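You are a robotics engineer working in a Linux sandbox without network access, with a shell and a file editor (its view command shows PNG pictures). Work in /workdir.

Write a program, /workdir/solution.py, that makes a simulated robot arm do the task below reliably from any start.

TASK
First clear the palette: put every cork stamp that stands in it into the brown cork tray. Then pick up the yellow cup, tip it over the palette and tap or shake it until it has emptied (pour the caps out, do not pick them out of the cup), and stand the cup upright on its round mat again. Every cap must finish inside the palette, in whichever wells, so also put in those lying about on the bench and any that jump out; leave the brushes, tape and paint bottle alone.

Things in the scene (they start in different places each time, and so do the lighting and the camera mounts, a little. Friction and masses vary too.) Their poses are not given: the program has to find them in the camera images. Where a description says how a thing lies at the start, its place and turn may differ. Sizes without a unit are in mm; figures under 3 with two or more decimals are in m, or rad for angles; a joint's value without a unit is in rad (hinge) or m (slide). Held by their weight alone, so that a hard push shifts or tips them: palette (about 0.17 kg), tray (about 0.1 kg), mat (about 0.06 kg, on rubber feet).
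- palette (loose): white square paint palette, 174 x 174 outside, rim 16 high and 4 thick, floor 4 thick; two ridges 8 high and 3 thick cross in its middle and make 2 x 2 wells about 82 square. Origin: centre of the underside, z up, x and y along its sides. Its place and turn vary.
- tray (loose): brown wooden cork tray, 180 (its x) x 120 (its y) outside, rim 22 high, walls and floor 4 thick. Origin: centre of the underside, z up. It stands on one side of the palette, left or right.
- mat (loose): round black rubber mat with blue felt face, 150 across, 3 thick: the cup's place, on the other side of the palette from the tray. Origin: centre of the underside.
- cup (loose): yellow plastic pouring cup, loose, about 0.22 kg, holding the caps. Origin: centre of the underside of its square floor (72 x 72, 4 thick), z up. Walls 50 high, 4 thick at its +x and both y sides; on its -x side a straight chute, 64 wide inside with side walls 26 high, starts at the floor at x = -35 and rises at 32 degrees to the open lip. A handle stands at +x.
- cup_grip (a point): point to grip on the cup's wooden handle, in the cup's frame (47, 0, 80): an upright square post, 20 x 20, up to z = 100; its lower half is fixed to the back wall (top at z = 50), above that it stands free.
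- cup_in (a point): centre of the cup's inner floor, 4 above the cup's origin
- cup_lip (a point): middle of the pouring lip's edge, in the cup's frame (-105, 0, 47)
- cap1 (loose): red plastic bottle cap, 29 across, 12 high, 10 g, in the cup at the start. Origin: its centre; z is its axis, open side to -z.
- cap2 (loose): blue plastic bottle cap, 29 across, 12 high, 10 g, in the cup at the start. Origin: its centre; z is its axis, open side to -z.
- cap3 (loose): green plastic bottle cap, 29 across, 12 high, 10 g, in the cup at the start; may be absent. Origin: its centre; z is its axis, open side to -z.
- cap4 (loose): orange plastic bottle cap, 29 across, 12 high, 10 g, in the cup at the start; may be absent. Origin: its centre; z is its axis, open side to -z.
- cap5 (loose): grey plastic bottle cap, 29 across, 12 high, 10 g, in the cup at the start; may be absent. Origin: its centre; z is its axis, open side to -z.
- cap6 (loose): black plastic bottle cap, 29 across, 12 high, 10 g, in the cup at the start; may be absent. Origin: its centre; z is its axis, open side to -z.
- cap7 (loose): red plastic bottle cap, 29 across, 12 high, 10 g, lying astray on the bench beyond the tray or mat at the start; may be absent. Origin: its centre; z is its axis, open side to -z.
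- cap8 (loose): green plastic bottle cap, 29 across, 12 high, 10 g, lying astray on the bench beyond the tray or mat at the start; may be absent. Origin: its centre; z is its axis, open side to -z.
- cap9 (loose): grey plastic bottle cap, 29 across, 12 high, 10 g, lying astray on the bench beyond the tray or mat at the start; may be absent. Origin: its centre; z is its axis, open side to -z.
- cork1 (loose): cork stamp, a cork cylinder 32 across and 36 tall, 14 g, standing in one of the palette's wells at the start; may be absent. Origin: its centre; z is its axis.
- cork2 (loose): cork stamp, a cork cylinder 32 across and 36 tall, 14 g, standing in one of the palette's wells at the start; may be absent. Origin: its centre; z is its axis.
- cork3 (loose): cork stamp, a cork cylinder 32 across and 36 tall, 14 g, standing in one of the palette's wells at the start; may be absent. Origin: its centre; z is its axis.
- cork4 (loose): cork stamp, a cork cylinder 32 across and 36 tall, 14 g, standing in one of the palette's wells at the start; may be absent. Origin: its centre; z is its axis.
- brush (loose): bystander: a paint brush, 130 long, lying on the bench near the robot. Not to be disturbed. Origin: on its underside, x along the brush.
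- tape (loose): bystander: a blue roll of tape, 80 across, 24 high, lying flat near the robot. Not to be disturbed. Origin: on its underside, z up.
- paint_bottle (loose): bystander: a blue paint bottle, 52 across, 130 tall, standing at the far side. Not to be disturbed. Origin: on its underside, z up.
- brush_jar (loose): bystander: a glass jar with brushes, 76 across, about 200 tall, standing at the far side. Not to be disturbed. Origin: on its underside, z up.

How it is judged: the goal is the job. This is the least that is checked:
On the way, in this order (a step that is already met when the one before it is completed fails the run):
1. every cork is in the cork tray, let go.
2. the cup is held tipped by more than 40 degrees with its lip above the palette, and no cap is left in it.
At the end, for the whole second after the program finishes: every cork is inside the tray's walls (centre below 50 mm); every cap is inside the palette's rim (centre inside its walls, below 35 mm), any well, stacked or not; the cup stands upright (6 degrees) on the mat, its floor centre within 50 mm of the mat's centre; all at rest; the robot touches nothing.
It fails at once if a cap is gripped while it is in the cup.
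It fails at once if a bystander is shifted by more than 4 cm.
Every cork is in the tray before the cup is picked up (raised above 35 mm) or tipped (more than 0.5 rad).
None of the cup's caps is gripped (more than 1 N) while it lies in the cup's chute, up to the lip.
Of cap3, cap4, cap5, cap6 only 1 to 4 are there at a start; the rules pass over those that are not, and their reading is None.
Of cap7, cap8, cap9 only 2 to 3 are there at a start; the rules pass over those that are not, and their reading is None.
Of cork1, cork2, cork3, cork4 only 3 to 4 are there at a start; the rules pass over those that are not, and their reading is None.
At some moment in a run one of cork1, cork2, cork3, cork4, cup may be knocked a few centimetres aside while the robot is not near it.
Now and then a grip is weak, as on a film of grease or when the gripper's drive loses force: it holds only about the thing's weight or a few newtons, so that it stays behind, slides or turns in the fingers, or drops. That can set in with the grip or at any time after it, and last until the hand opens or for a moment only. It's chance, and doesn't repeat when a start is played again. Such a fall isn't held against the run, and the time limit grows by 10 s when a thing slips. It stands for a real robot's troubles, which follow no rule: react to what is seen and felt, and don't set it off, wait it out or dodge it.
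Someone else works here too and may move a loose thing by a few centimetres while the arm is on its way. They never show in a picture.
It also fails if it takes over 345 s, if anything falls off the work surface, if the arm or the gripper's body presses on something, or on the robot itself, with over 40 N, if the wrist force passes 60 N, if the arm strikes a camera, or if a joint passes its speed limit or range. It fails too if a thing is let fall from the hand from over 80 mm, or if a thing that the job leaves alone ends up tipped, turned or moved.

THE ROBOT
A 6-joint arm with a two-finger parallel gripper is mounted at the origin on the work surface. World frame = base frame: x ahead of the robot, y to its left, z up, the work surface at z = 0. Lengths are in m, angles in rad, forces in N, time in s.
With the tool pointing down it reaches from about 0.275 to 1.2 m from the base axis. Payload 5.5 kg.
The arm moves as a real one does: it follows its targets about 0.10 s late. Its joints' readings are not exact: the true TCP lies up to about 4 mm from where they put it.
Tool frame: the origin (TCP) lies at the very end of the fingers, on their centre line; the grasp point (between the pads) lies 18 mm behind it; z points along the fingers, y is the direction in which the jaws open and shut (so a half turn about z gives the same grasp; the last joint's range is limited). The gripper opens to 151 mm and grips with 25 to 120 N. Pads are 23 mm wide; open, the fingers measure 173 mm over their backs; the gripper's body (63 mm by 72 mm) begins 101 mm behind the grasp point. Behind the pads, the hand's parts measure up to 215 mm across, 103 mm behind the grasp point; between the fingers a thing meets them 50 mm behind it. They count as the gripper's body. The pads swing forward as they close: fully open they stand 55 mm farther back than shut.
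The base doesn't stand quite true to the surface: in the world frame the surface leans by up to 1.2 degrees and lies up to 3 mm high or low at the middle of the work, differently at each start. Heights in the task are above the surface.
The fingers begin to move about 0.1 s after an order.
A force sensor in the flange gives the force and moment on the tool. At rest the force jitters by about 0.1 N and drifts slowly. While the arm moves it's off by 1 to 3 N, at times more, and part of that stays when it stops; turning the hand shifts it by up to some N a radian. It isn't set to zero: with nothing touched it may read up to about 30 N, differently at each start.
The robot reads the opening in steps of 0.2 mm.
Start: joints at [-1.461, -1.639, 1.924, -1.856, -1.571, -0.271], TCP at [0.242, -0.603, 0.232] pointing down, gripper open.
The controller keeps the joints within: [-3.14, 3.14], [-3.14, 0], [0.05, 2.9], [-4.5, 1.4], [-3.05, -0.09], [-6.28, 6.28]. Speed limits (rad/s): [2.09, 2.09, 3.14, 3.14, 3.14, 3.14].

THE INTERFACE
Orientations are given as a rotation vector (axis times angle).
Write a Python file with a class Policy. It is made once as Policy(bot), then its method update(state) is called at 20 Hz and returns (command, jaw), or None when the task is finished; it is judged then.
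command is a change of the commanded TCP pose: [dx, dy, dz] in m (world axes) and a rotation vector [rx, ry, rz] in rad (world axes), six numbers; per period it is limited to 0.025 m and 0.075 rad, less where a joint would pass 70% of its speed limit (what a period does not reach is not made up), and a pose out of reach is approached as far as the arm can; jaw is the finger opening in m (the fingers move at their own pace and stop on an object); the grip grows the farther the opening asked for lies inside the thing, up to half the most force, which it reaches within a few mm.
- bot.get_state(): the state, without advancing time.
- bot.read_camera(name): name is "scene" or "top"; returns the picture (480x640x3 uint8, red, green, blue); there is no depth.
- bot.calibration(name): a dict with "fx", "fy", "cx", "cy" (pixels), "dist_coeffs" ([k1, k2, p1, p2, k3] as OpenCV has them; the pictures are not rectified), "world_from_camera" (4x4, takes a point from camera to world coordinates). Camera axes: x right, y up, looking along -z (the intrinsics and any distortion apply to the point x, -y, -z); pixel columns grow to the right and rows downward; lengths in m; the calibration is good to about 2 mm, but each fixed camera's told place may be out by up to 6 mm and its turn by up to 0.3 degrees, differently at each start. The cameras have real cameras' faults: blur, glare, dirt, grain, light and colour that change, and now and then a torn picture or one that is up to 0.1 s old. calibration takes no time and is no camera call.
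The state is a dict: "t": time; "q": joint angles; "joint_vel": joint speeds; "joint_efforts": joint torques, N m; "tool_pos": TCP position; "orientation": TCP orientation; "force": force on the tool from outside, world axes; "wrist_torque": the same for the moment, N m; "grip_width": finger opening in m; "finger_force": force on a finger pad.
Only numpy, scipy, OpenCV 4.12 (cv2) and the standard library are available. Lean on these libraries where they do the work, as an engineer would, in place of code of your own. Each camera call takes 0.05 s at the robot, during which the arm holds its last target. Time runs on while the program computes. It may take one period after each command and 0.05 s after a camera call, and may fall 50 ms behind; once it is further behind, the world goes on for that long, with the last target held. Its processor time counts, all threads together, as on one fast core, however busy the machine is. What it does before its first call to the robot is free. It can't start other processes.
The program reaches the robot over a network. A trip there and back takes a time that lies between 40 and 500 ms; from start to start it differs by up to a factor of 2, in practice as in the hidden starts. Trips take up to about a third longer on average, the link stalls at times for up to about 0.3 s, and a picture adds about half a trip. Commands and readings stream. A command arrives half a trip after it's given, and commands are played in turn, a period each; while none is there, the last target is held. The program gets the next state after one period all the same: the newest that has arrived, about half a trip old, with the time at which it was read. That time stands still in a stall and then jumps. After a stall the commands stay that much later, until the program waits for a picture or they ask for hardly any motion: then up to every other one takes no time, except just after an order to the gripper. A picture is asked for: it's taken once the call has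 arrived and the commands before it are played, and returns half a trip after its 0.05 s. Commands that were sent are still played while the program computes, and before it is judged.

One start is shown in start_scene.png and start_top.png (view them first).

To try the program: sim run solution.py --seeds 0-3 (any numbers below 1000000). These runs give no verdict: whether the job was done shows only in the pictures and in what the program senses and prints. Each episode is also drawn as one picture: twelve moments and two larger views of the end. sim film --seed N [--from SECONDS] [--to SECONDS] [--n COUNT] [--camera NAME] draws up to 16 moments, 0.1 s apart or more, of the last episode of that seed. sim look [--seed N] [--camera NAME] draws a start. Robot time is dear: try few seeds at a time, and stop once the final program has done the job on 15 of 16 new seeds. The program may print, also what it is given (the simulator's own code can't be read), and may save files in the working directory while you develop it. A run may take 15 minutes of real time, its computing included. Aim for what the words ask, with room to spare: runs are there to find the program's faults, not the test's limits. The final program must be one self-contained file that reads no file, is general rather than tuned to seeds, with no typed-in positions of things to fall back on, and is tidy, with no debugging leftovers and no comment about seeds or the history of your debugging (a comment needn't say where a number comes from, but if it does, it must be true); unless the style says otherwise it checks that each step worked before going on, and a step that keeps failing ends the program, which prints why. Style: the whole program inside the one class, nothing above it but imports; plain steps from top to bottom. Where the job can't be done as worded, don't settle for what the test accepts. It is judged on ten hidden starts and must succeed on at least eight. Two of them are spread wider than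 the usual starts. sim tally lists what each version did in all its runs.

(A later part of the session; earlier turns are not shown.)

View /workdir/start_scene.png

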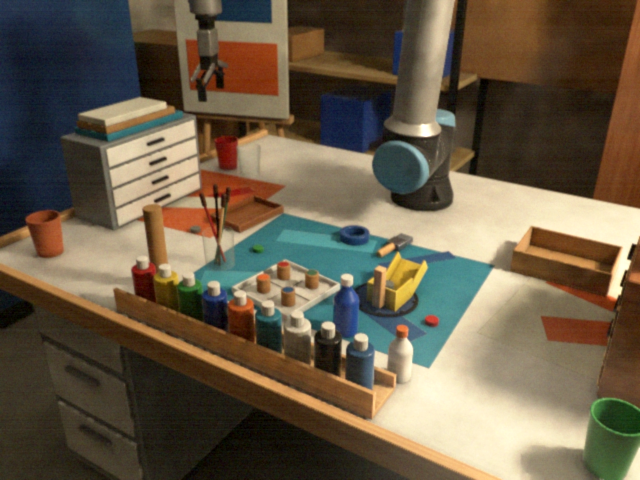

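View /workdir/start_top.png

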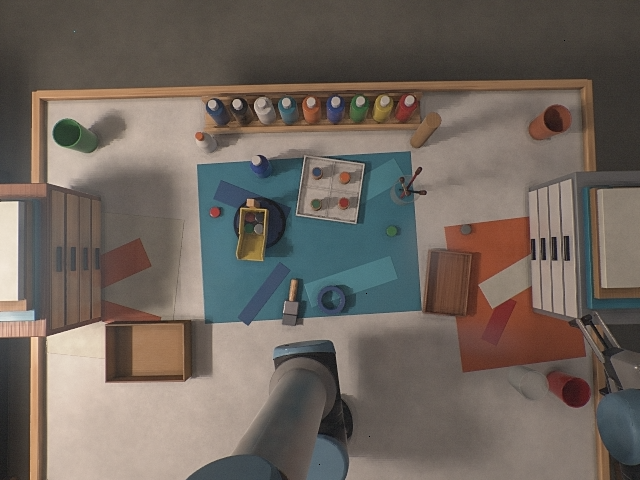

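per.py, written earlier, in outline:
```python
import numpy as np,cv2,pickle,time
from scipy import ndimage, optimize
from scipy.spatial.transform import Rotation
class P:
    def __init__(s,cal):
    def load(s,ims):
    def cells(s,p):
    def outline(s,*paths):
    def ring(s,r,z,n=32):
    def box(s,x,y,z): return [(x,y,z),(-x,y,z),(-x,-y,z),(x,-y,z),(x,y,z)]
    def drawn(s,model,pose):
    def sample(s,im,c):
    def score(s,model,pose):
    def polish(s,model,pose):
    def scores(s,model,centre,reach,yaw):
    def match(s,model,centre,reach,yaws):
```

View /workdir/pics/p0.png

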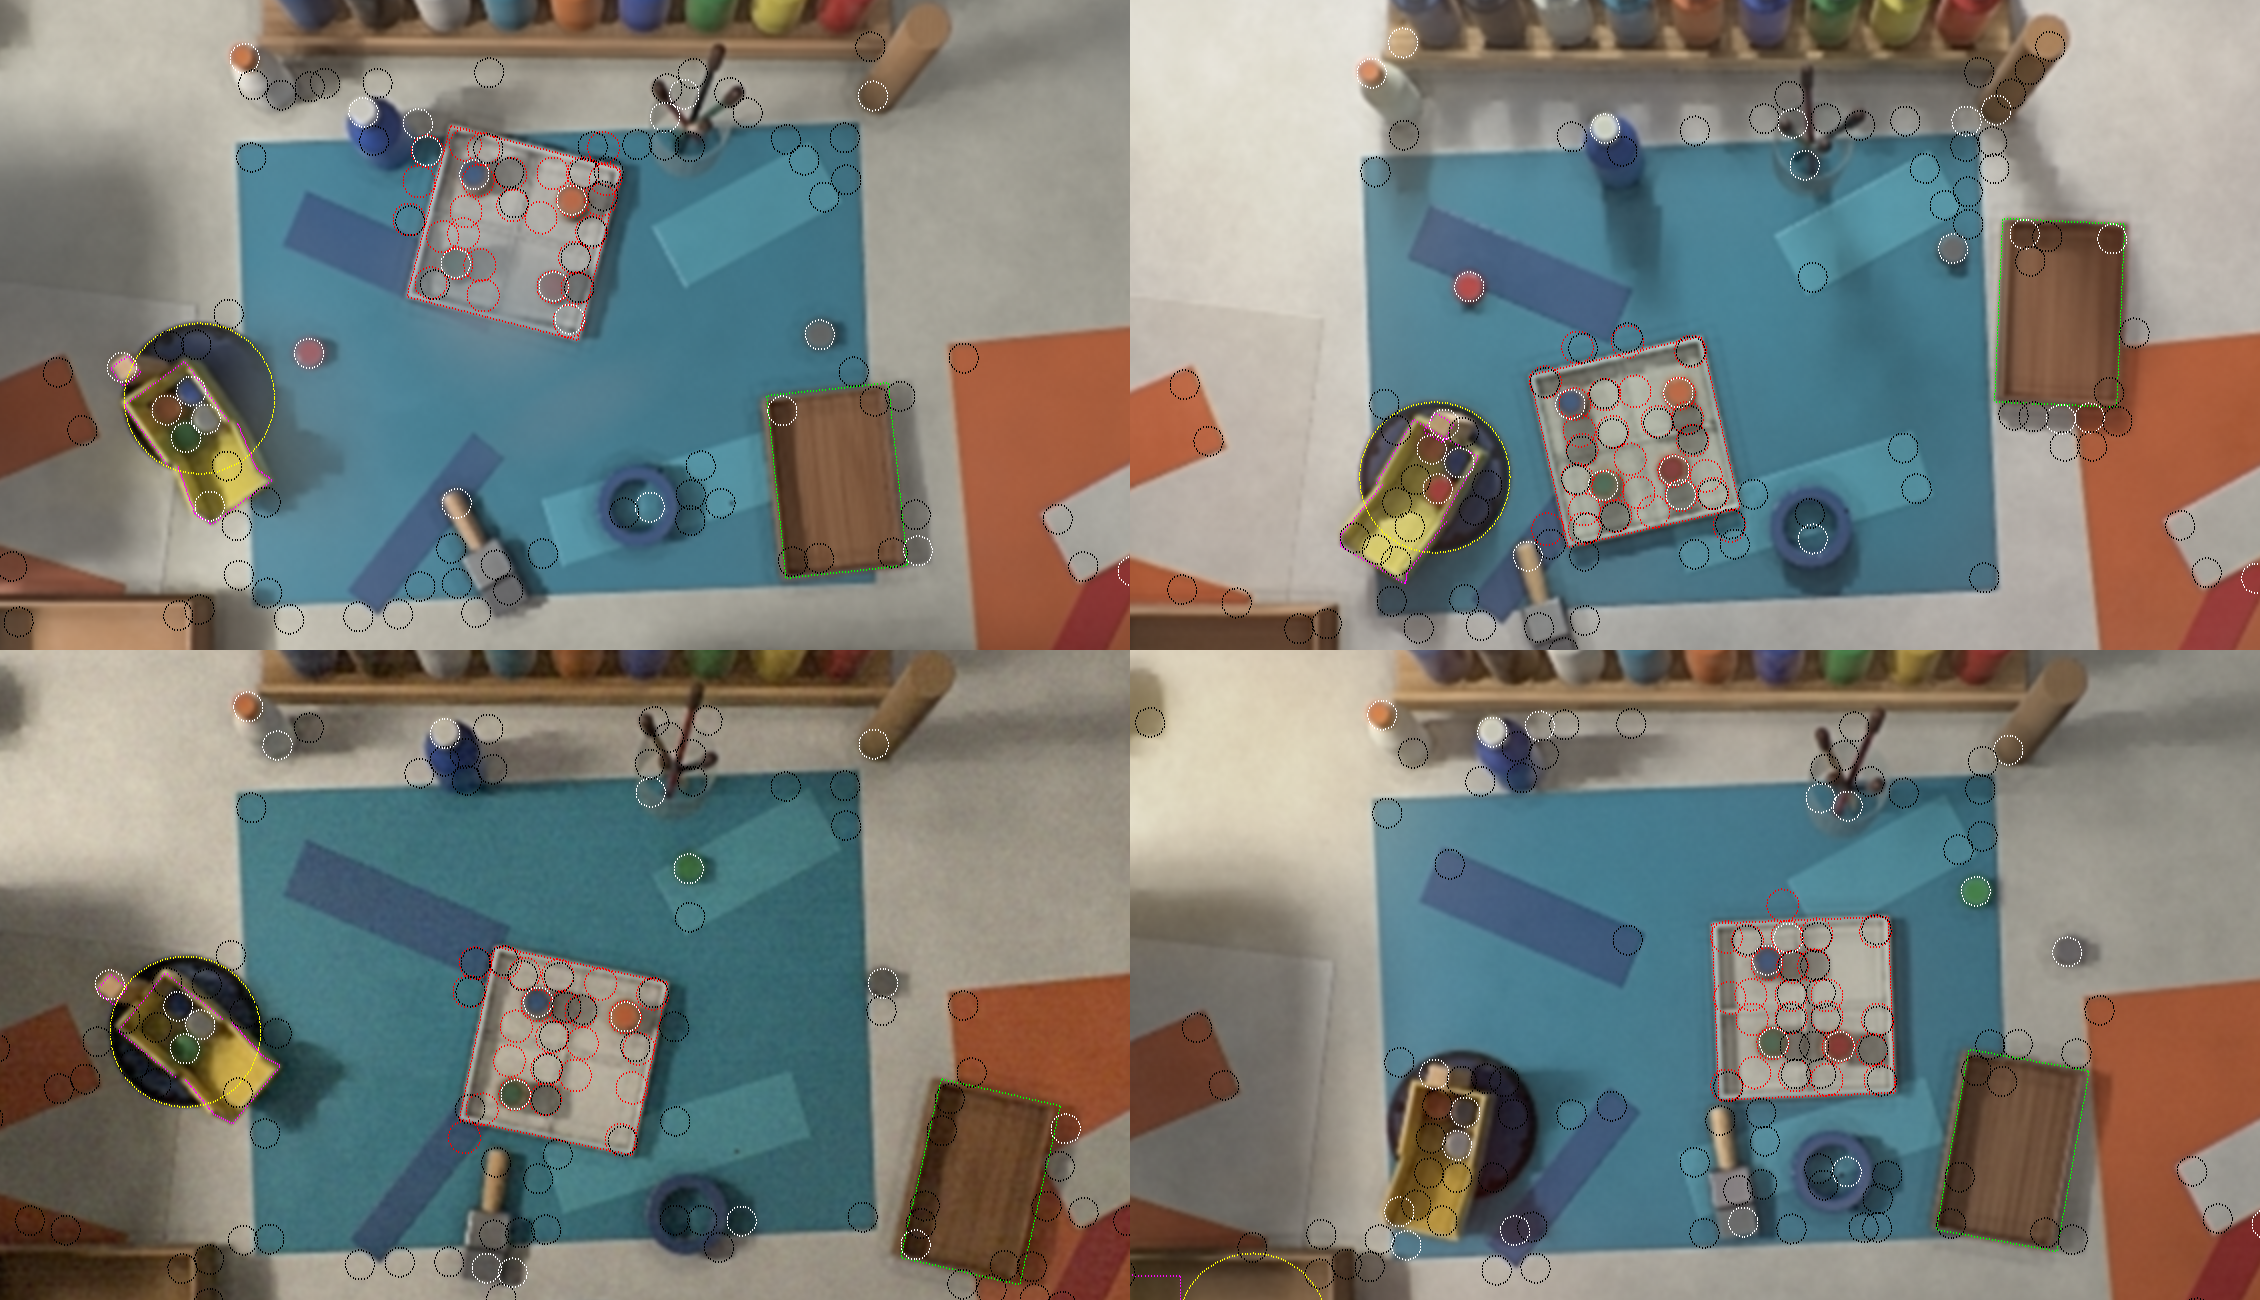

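```bash
cd /workdir; cat > exp1.py <<'E'
import numpy as np, cv2, pickle
from scipy.spatial.transform import Rotation as R
class Policy:
    def __init__(s,bot):
        s.bot=bot; s.st=bot.get_state(); s.pos=s.st['tool_pos'].copy(); s.rot=R.from_rotvec(s.st['orientation']); s.jaw=.15; s.g=s.run(); s.log=[]; s.pics={}
    def update(s,st):
        s.st=st; s.log.append((st,s.pos.copy(),s.jaw)); c=next(s.g,None)
        if c is None: pickle.dump((s.log,s.pics),open('/workdir/exp1.pkl','wb'))
        return c
    def step(s,p,r):
        c=np.r_[p-s.pos,(r*s.rot.inv()).as_rotvec()]; s.pos=np.array(p); s.rot=r; yield c,s.jaw
    def wait(s,n):
        for _ in range(n): yield from s.step(s.pos,s.rot)
    def move(s,p,r,v=.3):
        p0,r0=s.pos,s.rot; d=(r*r0.inv()).as_rotvec(); n=int(max(np.linalg.norm(p-p0)/v,np.linalg.norm(d)/1.2,.3)*1.57/.05)+1
        for i in range(1,n+1):
            u=.5-.5*np.cos(np.pi*i/n); yield from s.step(p0+(p-p0)*u,R.from_rotvec(d*u)*r0)
    def down(s,yaw,tilt=0): return R.from_euler('z',yaw)*R.from_euler('y',tilt)*R.from_euler('x',np.pi)
    def snap(s,n): s.pics[n]=(s.bot.read_camera('top'),s.bot.read_camera('scene'),s.bot.get_state())
    def run(s):
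        r=s.down(0)
        print('yaw0',s.rot.as_euler('xyz'))
        s.jaw=0
        yield from s.move(np.array([.42,-.3,.23]),r)
        yield from s.move(np.array([.55,-.16,.03]),r)
        for jaw in(0,.03,.06):
            s.jaw=jaw
            yield from s.wait(30); print('err',s.st['tool_pos']-s.pos,s.st['grip_width'],s.st['q'].round(2)); s.snap(f'j{jaw}')
            yield from s.move(np.array([.55,-.16,.008 if jaw==0 else z+.002]),r); yield from s.wait(20)
            f0=s.st['force'].copy()
            while s.st['force'][2]-f0[2]<15 and s.pos[2]>-.03:
                yield from s.step(np.array([.55,-.16,max(s.pos[2]-.0003,min(s.pos[2],s.st['tool_pos'][2]-.0015))]),r)
                if s.st['t']>70: return
            yield from s.wait(15); z=s.st['tool_pos'][2]
            print(jaw,s.pos[2],z,s.st['force']-f0)
            yield from s.move(np.array([.55,-.16,.03]),r)
        s.jaw=.06
        yield from s.move(np.array([.55,-.16,.08]),s.down(0,-.5)); yield from s.wait(20); s.snap('tilt')
        yield from s.move(np.array([.55,-.16,.08]),s.down(1.57)); yield from s.wait(20); s.snap('yaw')
E
sim run exp1.py --seeds 1; cat > v3.py <<'E'
import pickle,numpy as np,cv2
log,pics=pickle.load(open('exp1.pkl','rb'))
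for i,(st,p,j) in enumerate(log):
    if (p[2]<.009 and i%3==0) or (i<40 and i%3==0): print(i,round(st['t'],2),(1000*p[2]).round(2),(1000*st['tool_pos'][2]).round(2),st['force'].round(1),round(st['grip_width']*1000,1),round(st['finger_force'],1))
cv2.imwrite('pics/a.png',np.vstack([np.hstack([pics[k][c][:,:,::-1] for k in('j0.06','tilt','yaw')]) for c in(0,1)]))
E
python3 v3.py
```

View /workdir/pics/a.png

```text
seed 1: ran (32.3 s)
  peaks (forces smoothed over 0.04 s; joint_speed as a share of its limit): {'wrist_N': 59.36, 'joint_speed': 0.32}
  printed:
    yaw0 [ 3.14159096e+00 -3.63511248e-06 -1.19000300e+00]
    err [-8.01081610e-07  7.18097254e-06  1.13952563e-06] -0.0 [-0.59 -1.59  2.29 -2.26 -1.57 -0.59]
    0 0.0004292304732290953 0.001659475732645372 [-24.79348766  12.53002856  52.34783488]
    err [-3.53148202e-06 -1.21006725e-06  1.11885357e-06] 0.029925 [-0.59 -1.59  2.29 -2.26 -1.57 -0.59]
    0.03 -0.0010851488190186374 0.00014455653032605098 [-24.63228611  12.11528939  52.53481224]
    err [-6.99890794e-06  1.04372994e-05 -2.90035040e-06] 0.060025 [-0.59 -1.59  2.29 -2.26 -1.57 -0.59]
    0.06 -0.005516009580500409 -0.004386079042407148 [-22.39529861  13.40572135  50.07225401]
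seed 1 drawn, picture: /workdir/pics/film_19_1.png
1 run
0 0.0 232.01 232.01 [  1.8 -12.   -5.4] 150.9 0.0
3 0.02 231.98 232.01 [  1.8 -12.4  -5.4] 150.9 0.0
6 0.18 231.88 232.02 [  1.8 -12.   -5.3] 150.9 0.0
9 0.33 231.73 231.97 [  2.  -11.9  -5. ] 141.8 0.0
12 0.46 231.53 231.91 [  1.  -12.8  -5.4] 122.8 0.0
15 0.62 231.3 231.7 [  1.7 -11.7  -5.4] 91.3 0.0
18 0.78 231.05 231.63 [  2.  -11.7  -6.1] 64.6 0.0
21 0.93 230.79 231.44 [  1.4 -11.3  -6. ] 40.4 0.0
24 1.07 230.55 231.26 [  1.9 -11.1  -5.4] 19.2 0.0
27 1.23 230.34 230.99 [  2.1 -10.1  -5.2] 0.0 0.0
30 1.38 230.17 230.77 [ 3.8 -9.  -4.9] 0.0 0.0
33 1.51 230.06 230.52 [ 3.2 -8.7 -5.1] 0.0 0.0
36 1.68 230.0 230.31 [ 2.5 -8.  -5.3] 0.0 0.0
39 1.82 227.66 230.17 [ 3.4 -7.6 -4.5] -0.0 0.0
105 6.01 8.54 28.42 [ 2.7 -8.1 -4.8] -0.0 0.0
108 6.15 8.0 21.85 [ 3.  -8.  -4.9] 0.0 0.0
111 6.33 8.0 11.29 [ 2.8 -8.1 -5.9] 0.0 0.0
114 6.47 8.0 8.08 [ 3.5 -8.1 -5.3] 0.0 0.0
117 6.63 8.0 7.98 [ 3.5 -8.1 -5.2] 0.0 0.0
120 6.77 8.0 8.0 [ 3.4 -8.2 -4.9] 0.0 0.0
123 6.92 8.0 8.0 [ 3.5 -8.1 -5.1] 0.0 0.0
126 7.08 8.0 7.99 [ 3.4 -8.2 -4.7] 0.0 0.0
129 7.22 7.1 8.01 [ 3.5 -7.8 -4.9] -0.0 0.0
132 7.34 6.5 8.0 [ 3.5 -7.8 -5.1] -0.0 0.0
135 7.53 6.3 7.55 [ 2.9 -8.  -5.2] 0.0 0.0
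138 7.68 5.48 6.67 [ 3.4 -8.5 -5. ] -0.0 0.0
141 7.82 5.02 6.47 [ 3.4 -8.3 -4.6] 0.0 0.0
144 7.97 4.77 5.92 [ 3.8 -8.5 -4.8] 0.0 0.0
147 8.13 3.91 5.17 [ 3.4 -8.2 -4.8] -0.0 0.0
150 8.28 3.53 4.91 [ 3.1 -8.3 -4.8] 0.0 0.0
153 8.42 3.11 4.38 [ 3.2 -8.3 -4.6] 0.0 0.0
156 8.58 2.33 3.64 [ 3.  -8.2 -5. ] 0.0 0.0
159 8.72 2.03 3.37 [ 3.1 -8.1 -4.9] 0.0 0.0
162 8.86 1.54 2.82 [ 2.7 -8.4 -4.7] 0.0 0.0
165 9.03 0.84 2.13 [ 3.  -8.3 -5.2] 0.0 0.0
168 9.18 0.51 1.93 [-1.2 -6.5  5.3] 0.0 5.0
171 9.32 0.43 1.75 [-12.3  -0.6  28.9] 0.0 16.7
174 9.47 0.43 1.67 [-19.4   3.3  44.1] 0.0 24.4
177 9.62 0.43 1.65 [-21.4   4.1  48. ] 0.0 26.2
180 9.78 0.43 1.65 [-21.5   4.3  47.7] 0.0 26.1
183 9.93 0.43 1.65 [-21.5   4.2  47.8] 0.0 26.1
186 10.06 3.25 1.66 [-21.5   4.2  47.6] 0.0 26.1
234 13.32 3.66 27.06 [ 3.8 -7.9 -4.8] 29.9 0.0
237 13.49 3.66 15.69 [ 2.6 -8.4 -4.9] 29.9 0.0
240 13.64 3.66 6.04 [ 3.3 -8.3 -6.3] 29.9 0.0
243 13.79 3.66 3.67 [ 3.5 -7.8 -5.8] 29.9 0.0
246 13.95 3.66 3.65 [ 3.2 -7.9 -5.5] 29.9 0.0
249 14.08 3.66 3.66 [ 3.2 -7.7 -5.4] 29.9 0.0
252 14.26 3.66 3.66 [ 3.2 -8.1 -5.6] 29.9 0.0
255 14.39 3.36 3.67 [ 3.4 -7.8 -5.7] 29.9 0.0
258 14.56 2.46 3.67 [ 3.2 -7.7 -5.5] 29.9 0.0
261 14.68 2.16 3.66 [ 3.3 -7.8 -5.8] 29.9 0.0
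264 14.85 1.79 2.93 [ 3.  -7.8 -5.1] 29.9 0.0
267 15.0 0.89 2.23 [ 3.1 -8.2 -5.3] 29.9 0.0
270 15.14 0.65 2.11 [ 3.  -8.3 -5. ] 29.9 0.0
273 15.28 0.18 1.51 [ 2.7 -7.9 -5.6] 29.9 0.0
276 15.44 -0.57 0.75 [ 3.4 -8.4 -4.9] 29.9 0.0
279 15.53 -0.86 0.64 [ 3.2 -8.3 -5.4] 29.9 0.0
282 15.74 -1.09 0.29 [-8.4 -2.2 20.6] 30.1 12.9
285 15.9 -1.09 0.18 [-17.    2.2  38.6] 30.1 21.8
288 16.03 -1.09 0.14 [-21.    3.8  45.6] 30.1 25.4
291 16.2 -1.09 0.14 [-21.7   4.2  47. ] 30.1 26.0
294 16.35 -1.09 0.14 [-21.5   4.2  47. ] 30.1 26.0
297 16.5 -0.32 0.14 [-21.5   4.2  47.1] 30.1 26.0
345 19.82 2.83 27.33 [ 3.5 -8.9 -4.6] 60.0 0.0
348 19.98 2.14 17.52 [ 2.7 -8.6 -4.8] 60.0 0.0
351 20.13 2.14 5.88 [ 2.9 -7.8 -5.5] 60.0 0.0
354 20.27 2.14 2.27 [ 3.1 -8.2 -5.4] 60.0 0.0
357 20.42 2.14 2.13 [ 3.3 -8.2 -5.6] 60.0 0.0
360 20.57 2.14 2.15 [ 3.1 -8.5 -5.5] 60.0 0.0
363 20.73 2.14 2.15 [ 3.1 -8.5 -5.2] 60.0 0.0
366 20.88 2.14 2.15 [ 3.1 -8.4 -5.4] 60.0 0.0
369 21.02 1.24 2.16 [ 3.1 -8.6 -5.5] 60.0 0.0
372 21.17 0.64 2.15 [ 3.1 -8.4 -5.3] 60.0 0.0
375 21.32 0.42 1.65 [ 3.  -8.3 -5.2] 60.0 0.0
378 21.48 -0.39 0.82 [ 3.  -8.1 -5. ] 60.0 0.0
381 21.61 -0.86 0.6 [ 2.9 -8.3 -4.6] 60.0 0.0
384 21.77 -1.26 0.04 [ 3.1 -8.2 -4.8] 60.0 0.0
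387 21.93 -2.02 -0.72 [ 2.8 -8.4 -5.2] 60.0 0.0
390 22.08 -2.39 -1.0 [ 3.  -8.2 -5. ] 60.0 0.0
393 22.23 -2.8 -1.7 [ 3.3 -8.4 -5.1] 60.0 0.0
396 22.37 -3.61 -2.23 [ 3.1 -8.2 -4.9] 60.0 0.0
399 22.52 -3.96 -2.58 [ 2.9 -8.6 -4.6] 60.0 0.0
402 22.68 -4.46 -3.27 [ 3.1 -8.2 -4.6] 60.0 0.0
405 22.82 -5.14 -3.77 [ 3.4 -8.2 -4.9] 60.0 0.0
408 22.94 -5.48 -4.02 [ 1.9 -6.8 -0.6] 60.0 2.1
411 23.12 -5.52 -4.28 [-11.    0.4  27.3] 60.0 15.8
414 23.27 -5.52 -4.36 [-17.2   3.7  40.3] 60.0 22.3
417 23.42 -5.52 -4.39 [-19.3   4.9  44.9] 60.0 24.5
420 23.58 -5.52 -4.4 [-19.5   5.   44.5] 60.0 24.4
423 23.73 -5.52 -4.38 [-19.3   4.9  44.5] 60.0 24.4
426 23.87 -2.12 -4.4 [-19.5   5.   44.7] 60.0 24.4
```

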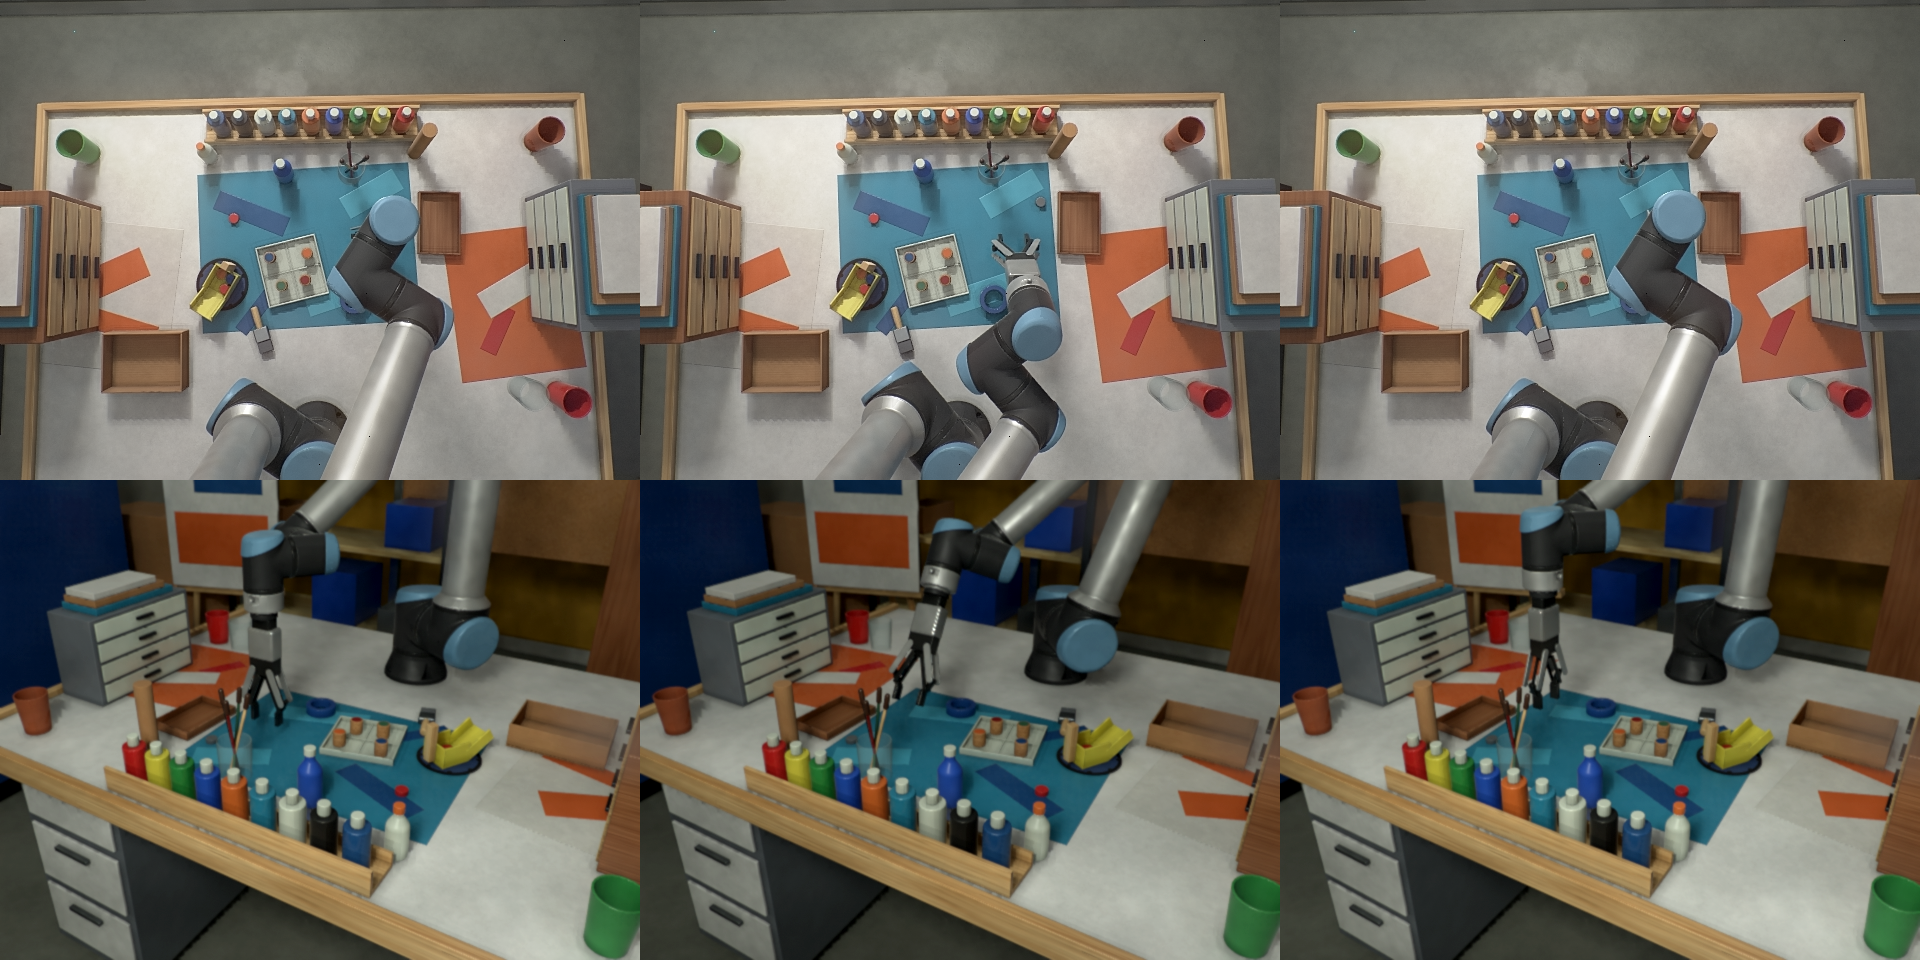

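```bash
cd /workdir; cat > t2.py <<'E'
from per import *
np.set_printoptions(legacy='1.25')
tiles=[]
for k in range(16):
    d=pickle.load(open(f'data/s{k}.pkl','rb'));p=P(d['cal']['top']);p.load(d['top'][2:4])
    JAR=p.outline(p.ring(37,100,40),p.ring(37,3,40)); BOT=p.outline(p.ring(12,130,20),p.ring(26,85,30))
    CAP=p.outline(p.ring(14.5,12))
    jars=p.discs(JAR,np.array([.75,0]),(.08,.3),.08)[:3]; bots=p.discs(BOT,np.array([.75,0]),(.08,.27),.15)[:3]
    print(k,'jar',[(*j[0][:2].round(2),round(float(j[1]),2)) for j in jars],'bot',[(*j[0][:2].round(2),round(float(j[1]),2)) for j in bots])
    o=[]
    for c,s in p.discs(CAP,np.array([.5,0]),(.3,.56),.34):
        cc,w=p.drawn(CAP,c); e=(p.sample(p.edges,cc)*w).sum(1); o.append('%.2f/%.2f'%(s,ndimage.uniform_filter1d(e,8,mode='wrap').min()))
    print('    ',' '.join(o))
    v=cv2.resize(p.rgb[:,:,::-1].astype(np.uint8),None,fx=3,fy=3,interpolation=cv2.INTER_CUBIC)
    for m,x,col in[(JAR,jars[0],(0,0,255)),(BOT,bots[0],(0,255,0))]:
        for i,j in p.drawn(m,x[0])[0]: v[int(3*i+1.5),int(3*j+1.5)]=col
    tiles.append(v[860:1220,600:1400][::-1,::-1])
cv2.imwrite('pics/a.png',np.vstack([np.hstack(tiles[i:i+2]) for i in(0,2,4,8)]))
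E
python3 t2.py
```

View /workdir/pics/a.png

```text
0 jar [(0.8, -0.09, 0.21), (0.7, -0.01, 0.2), (0.7, 0.09, 0.18)] bot [(0.75, 0.19, 0.47), (0.7, 0.09, 0.27), (0.79, -0.1, 0.26)]
     0.69/0.66 0.69/0.65 0.65/0.51 0.56/0.39 0.54/0.35 0.48/0.20 0.48/0.33 0.47/0.33 0.44/0.17 0.39/0.25 0.39/0.21 0.39/0.24 0.37/0.09 0.36/0.13 0.35/-0.00
1 jar [(0.79, -0.06, 0.17), (0.71, -0.21, 0.16), (0.7, -0.21, 0.15)] bot [(0.74, 0.09, 0.57), (0.71, 0.08, 0.23), (0.75, 0.14, 0.21)]
     0.71/0.67 0.70/0.69 0.66/0.58 0.64/0.54 0.61/0.45 0.50/0.19 0.50/0.12 0.49/0.25 0.45/0.36 0.39/-0.05 0.37/-0.01 0.36/0.21 0.34/0.26 0.34/-0.03
2 jar [(0.81, -0.07, 0.16), (0.8, 0.27, 0.15), (0.77, 0.1, 0.15)] bot [(0.78, 0.12, 0.48), (0.76, 0.07, 0.23), (0.73, -0.15, 0.21)]
     0.61/0.52 0.58/0.41 0.58/0.40 0.57/0.55 0.57/0.37 0.55/0.36 0.48/0.42 0.46/0.37 0.43/0.30 0.42/0.00 0.35/0.04 0.35/-0.14 0.35/-0.03 0.35/0.07
3 jar [(0.74, -0.13, 0.18), (0.79, 0.26, 0.18), (0.78, -0.18, 0.16)] bot [(0.78, 0.19, 0.48), (0.78, -0.13, 0.26), (0.76, 0.17, 0.25)]
     0.66/0.58 0.65/0.59 0.62/0.49 0.61/0.49 0.57/0.32 0.51/0.26 0.46/0.31 0.38/-0.02 0.37/0.20 0.36/0.03 0.34/-0.01
4 jar [(0.79, -0.05, 0.18), (0.7, -0.23, 0.16), (0.7, -0.23, 0.16)] bot [(0.73, 0.16, 0.39), (0.78, -0.1, 0.21), (0.71, 0.11, 0.21)]
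     0.67/0.63 0.65/0.51 0.62/0.46 0.62/0.47 0.61/0.45 0.58/0.51 0.56/0.46 0.50/0.25 0.46/0.36 0.41/0.01 0.35/-0.04 0.34/0.14
5 jar [(0.68, -0.12, 0.24), (0.68, -0.11, 0.23), (0.68, -0.03, 0.19)] bot [(0.78, 0.13, 0.53), (0.76, 0.08, 0.26), (0.68, -0.12, 0.25)]
     0.66/0.57 0.64/0.58 0.64/0.51 0.62/0.53 0.61/0.48 0.61/0.46 0.59/0.37 0.55/0.44 0.48/0.33 0.40/0.10 0.39/0.22 0.36/-0.06 0.36/0.09 0.34/0.16
6 jar [(0.73, -0.19, 0.18), (0.79, -0.22, 0.18), (0.79, 0.09, 0.15)] bot [(0.75, 0.13, 0.46), (0.68, -0.08, 0.3), (0.76, 0.08, 0.26)]
     0.68/0.63 0.67/0.64 0.63/0.57 0.61/0.46 0.60/0.48 0.58/0.46 0.55/0.43 0.52/0.09 0.52/0.25 0.45/0.24 0.41/0.29 0.37/0.01
7 jar [(0.8, -0.04, 0.18), (0.77, 0.09, 0.15), (0.71, -0.23, 0.14)] bot [(0.76, 0.14, 0.42), (0.75, 0.08, 0.26), (0.81, -0.1, 0.23)]
     0.64/0.53 0.64/0.52 0.59/0.49 0.58/0.16 0.57/0.48 0.53/0.26 0.49/0.26 0.48/0.14 0.45/0.27 0.40/0.12 0.39/0.16 0.38/0.00 0.38/0.30 0.35/-0.24 0.35/-0.00 0.35/0.23
8 jar [(0.65, 0.28, 0.19), (0.71, -0.23, 0.17), (0.71, -0.23, 0.17)] bot [(0.73, 0.1, 0.41), (0.8, 0.24, 0.22), (0.73, -0.24, 0.21)]
     0.70/0.67 0.69/0.67 0.65/0.57 0.65/0.59 0.64/0.47 0.61/0.49 0.59/0.55 0.59/0.44 0.59/0.20 0.45/0.00 0.37/0.15 0.36/0.18 0.35/0.12 0.34/-0.01 0.34/-0.00
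9 jar [(0.8, 0.03, 0.16), (0.79, 0.1, 0.15), (0.71, -0.09, 0.14)] bot [(0.78, 0.09, 0.53), (0.69, -0.07, 0.29), (0.78, -0.24, 0.22)]
     0.67/0.64 0.65/0.49 0.65/0.57 0.64/0.58 0.60/0.46 0.58/0.24 0.57/0.43 0.54/0.38 0.54/0.46 0.44/0.30 0.42/0.23 0.36/0.19 0.36/0.04 0.36/0.04 0.35/0.01
10 jar [(0.71, -0.23, 0.17), (0.77, -0.16, 0.17), (0.71, -0.21, 0.15)] bot [(0.74, 0.11, 0.47), (0.73, -0.17, 0.21), (0.73, -0.24, 0.2)]
     0.68/0.64 0.66/0.56 0.66/0.54 0.61/0.53 0.61/0.36 0.55/0.38 0.53/0.17 0.53/0.30 0.53/0.38 0.51/0.24 0.43/0.24 0.36/-0.03 0.36/-0.04 0.35/-0.02 0.34/-0.12
11 jar [(0.67, 0.08, 0.21), (0.65, 0.1, 0.18), (0.8, -0.16, 0.17)] bot [(0.73, 0.13, 0.37), (0.78, -0.14, 0.25), (0.72, -0.24, 0.23)]
     0.68/0.66 0.67/0.56 0.64/0.59 0.60/0.48 0.59/0.46 0.59/0.30 0.57/0.43 0.54/0.32 0.43/-0.02 0.41/0.33 0.41/0.06 0.41/0.12 0.38/-0.07 0.34/-0.08
12 jar [(0.71, -0.22, 0.16), (0.71, -0.22, 0.16), (0.7, 0.13, 0.16)] bot [(0.74, 0.08, 0.6), (0.71, 0.23, 0.23), (0.8, -0.06, 0.23)]
     0.72/0.68 0.66/0.53 0.63/0.51 0.61/0.48 0.59/0.52 0.59/0.46 0.58/0.37 0.49/0.28 0.41/0.08 0.36/0.18 0.35/0.02 0.35/-0.00 0.35/0.09
13 jar [(0.78, -0.13, 0.16), (0.79, 0.26, 0.16), (0.8, -0.06, 0.14)] bot [(0.75, 0.13, 0.43), (0.81, -0.13, 0.21), (0.78, -0.24, 0.21)]
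     0.67/0.64 0.63/0.48 0.62/0.47 0.62/0.52 0.60/0.50 0.51/0.41 0.47/0.12 0.43/0.11 0.42/0.20 0.40/0.28 0.39/0.27 0.36/0.09 0.36/0.12
14 jar [(0.79, -0.11, 0.17), (0.78, 0.27, 0.15), (0.77, 0.09, 0.15)] bot [(0.73, 0.14, 0.49), (0.78, -0.11, 0.28), (0.75, 0.25, 0.26)]
     0.69/0.66 0.64/0.52 0.64/0.57 0.64/0.56 0.63/0.44 0.61/0.29 0.53/0.29 0.45/0.03 0.42/0.14 0.40/-0.03 0.38/0.12 0.37/0.13 0.35/0.13 0.35/-0.07
15 jar [(0.75, -0.16, 0.18), (0.71, -0.21, 0.16), (0.79, 0.27, 0.16)] bot [(0.75, 0.14, 0.5), (0.77, -0.1, 0.29), (0.76, -0.03, 0.23)]
     0.69/0.67 0.68/0.51 0.66/0.50 0.66/0.52 0.64/0.53 0.63/0.56 0.61/0.57 0.59/0.40 0.53/0.26 0.41/0.03 0.38/0.19 0.37/-0.05 0.36/0.04 0.35/0.10 0.35/0.02
```

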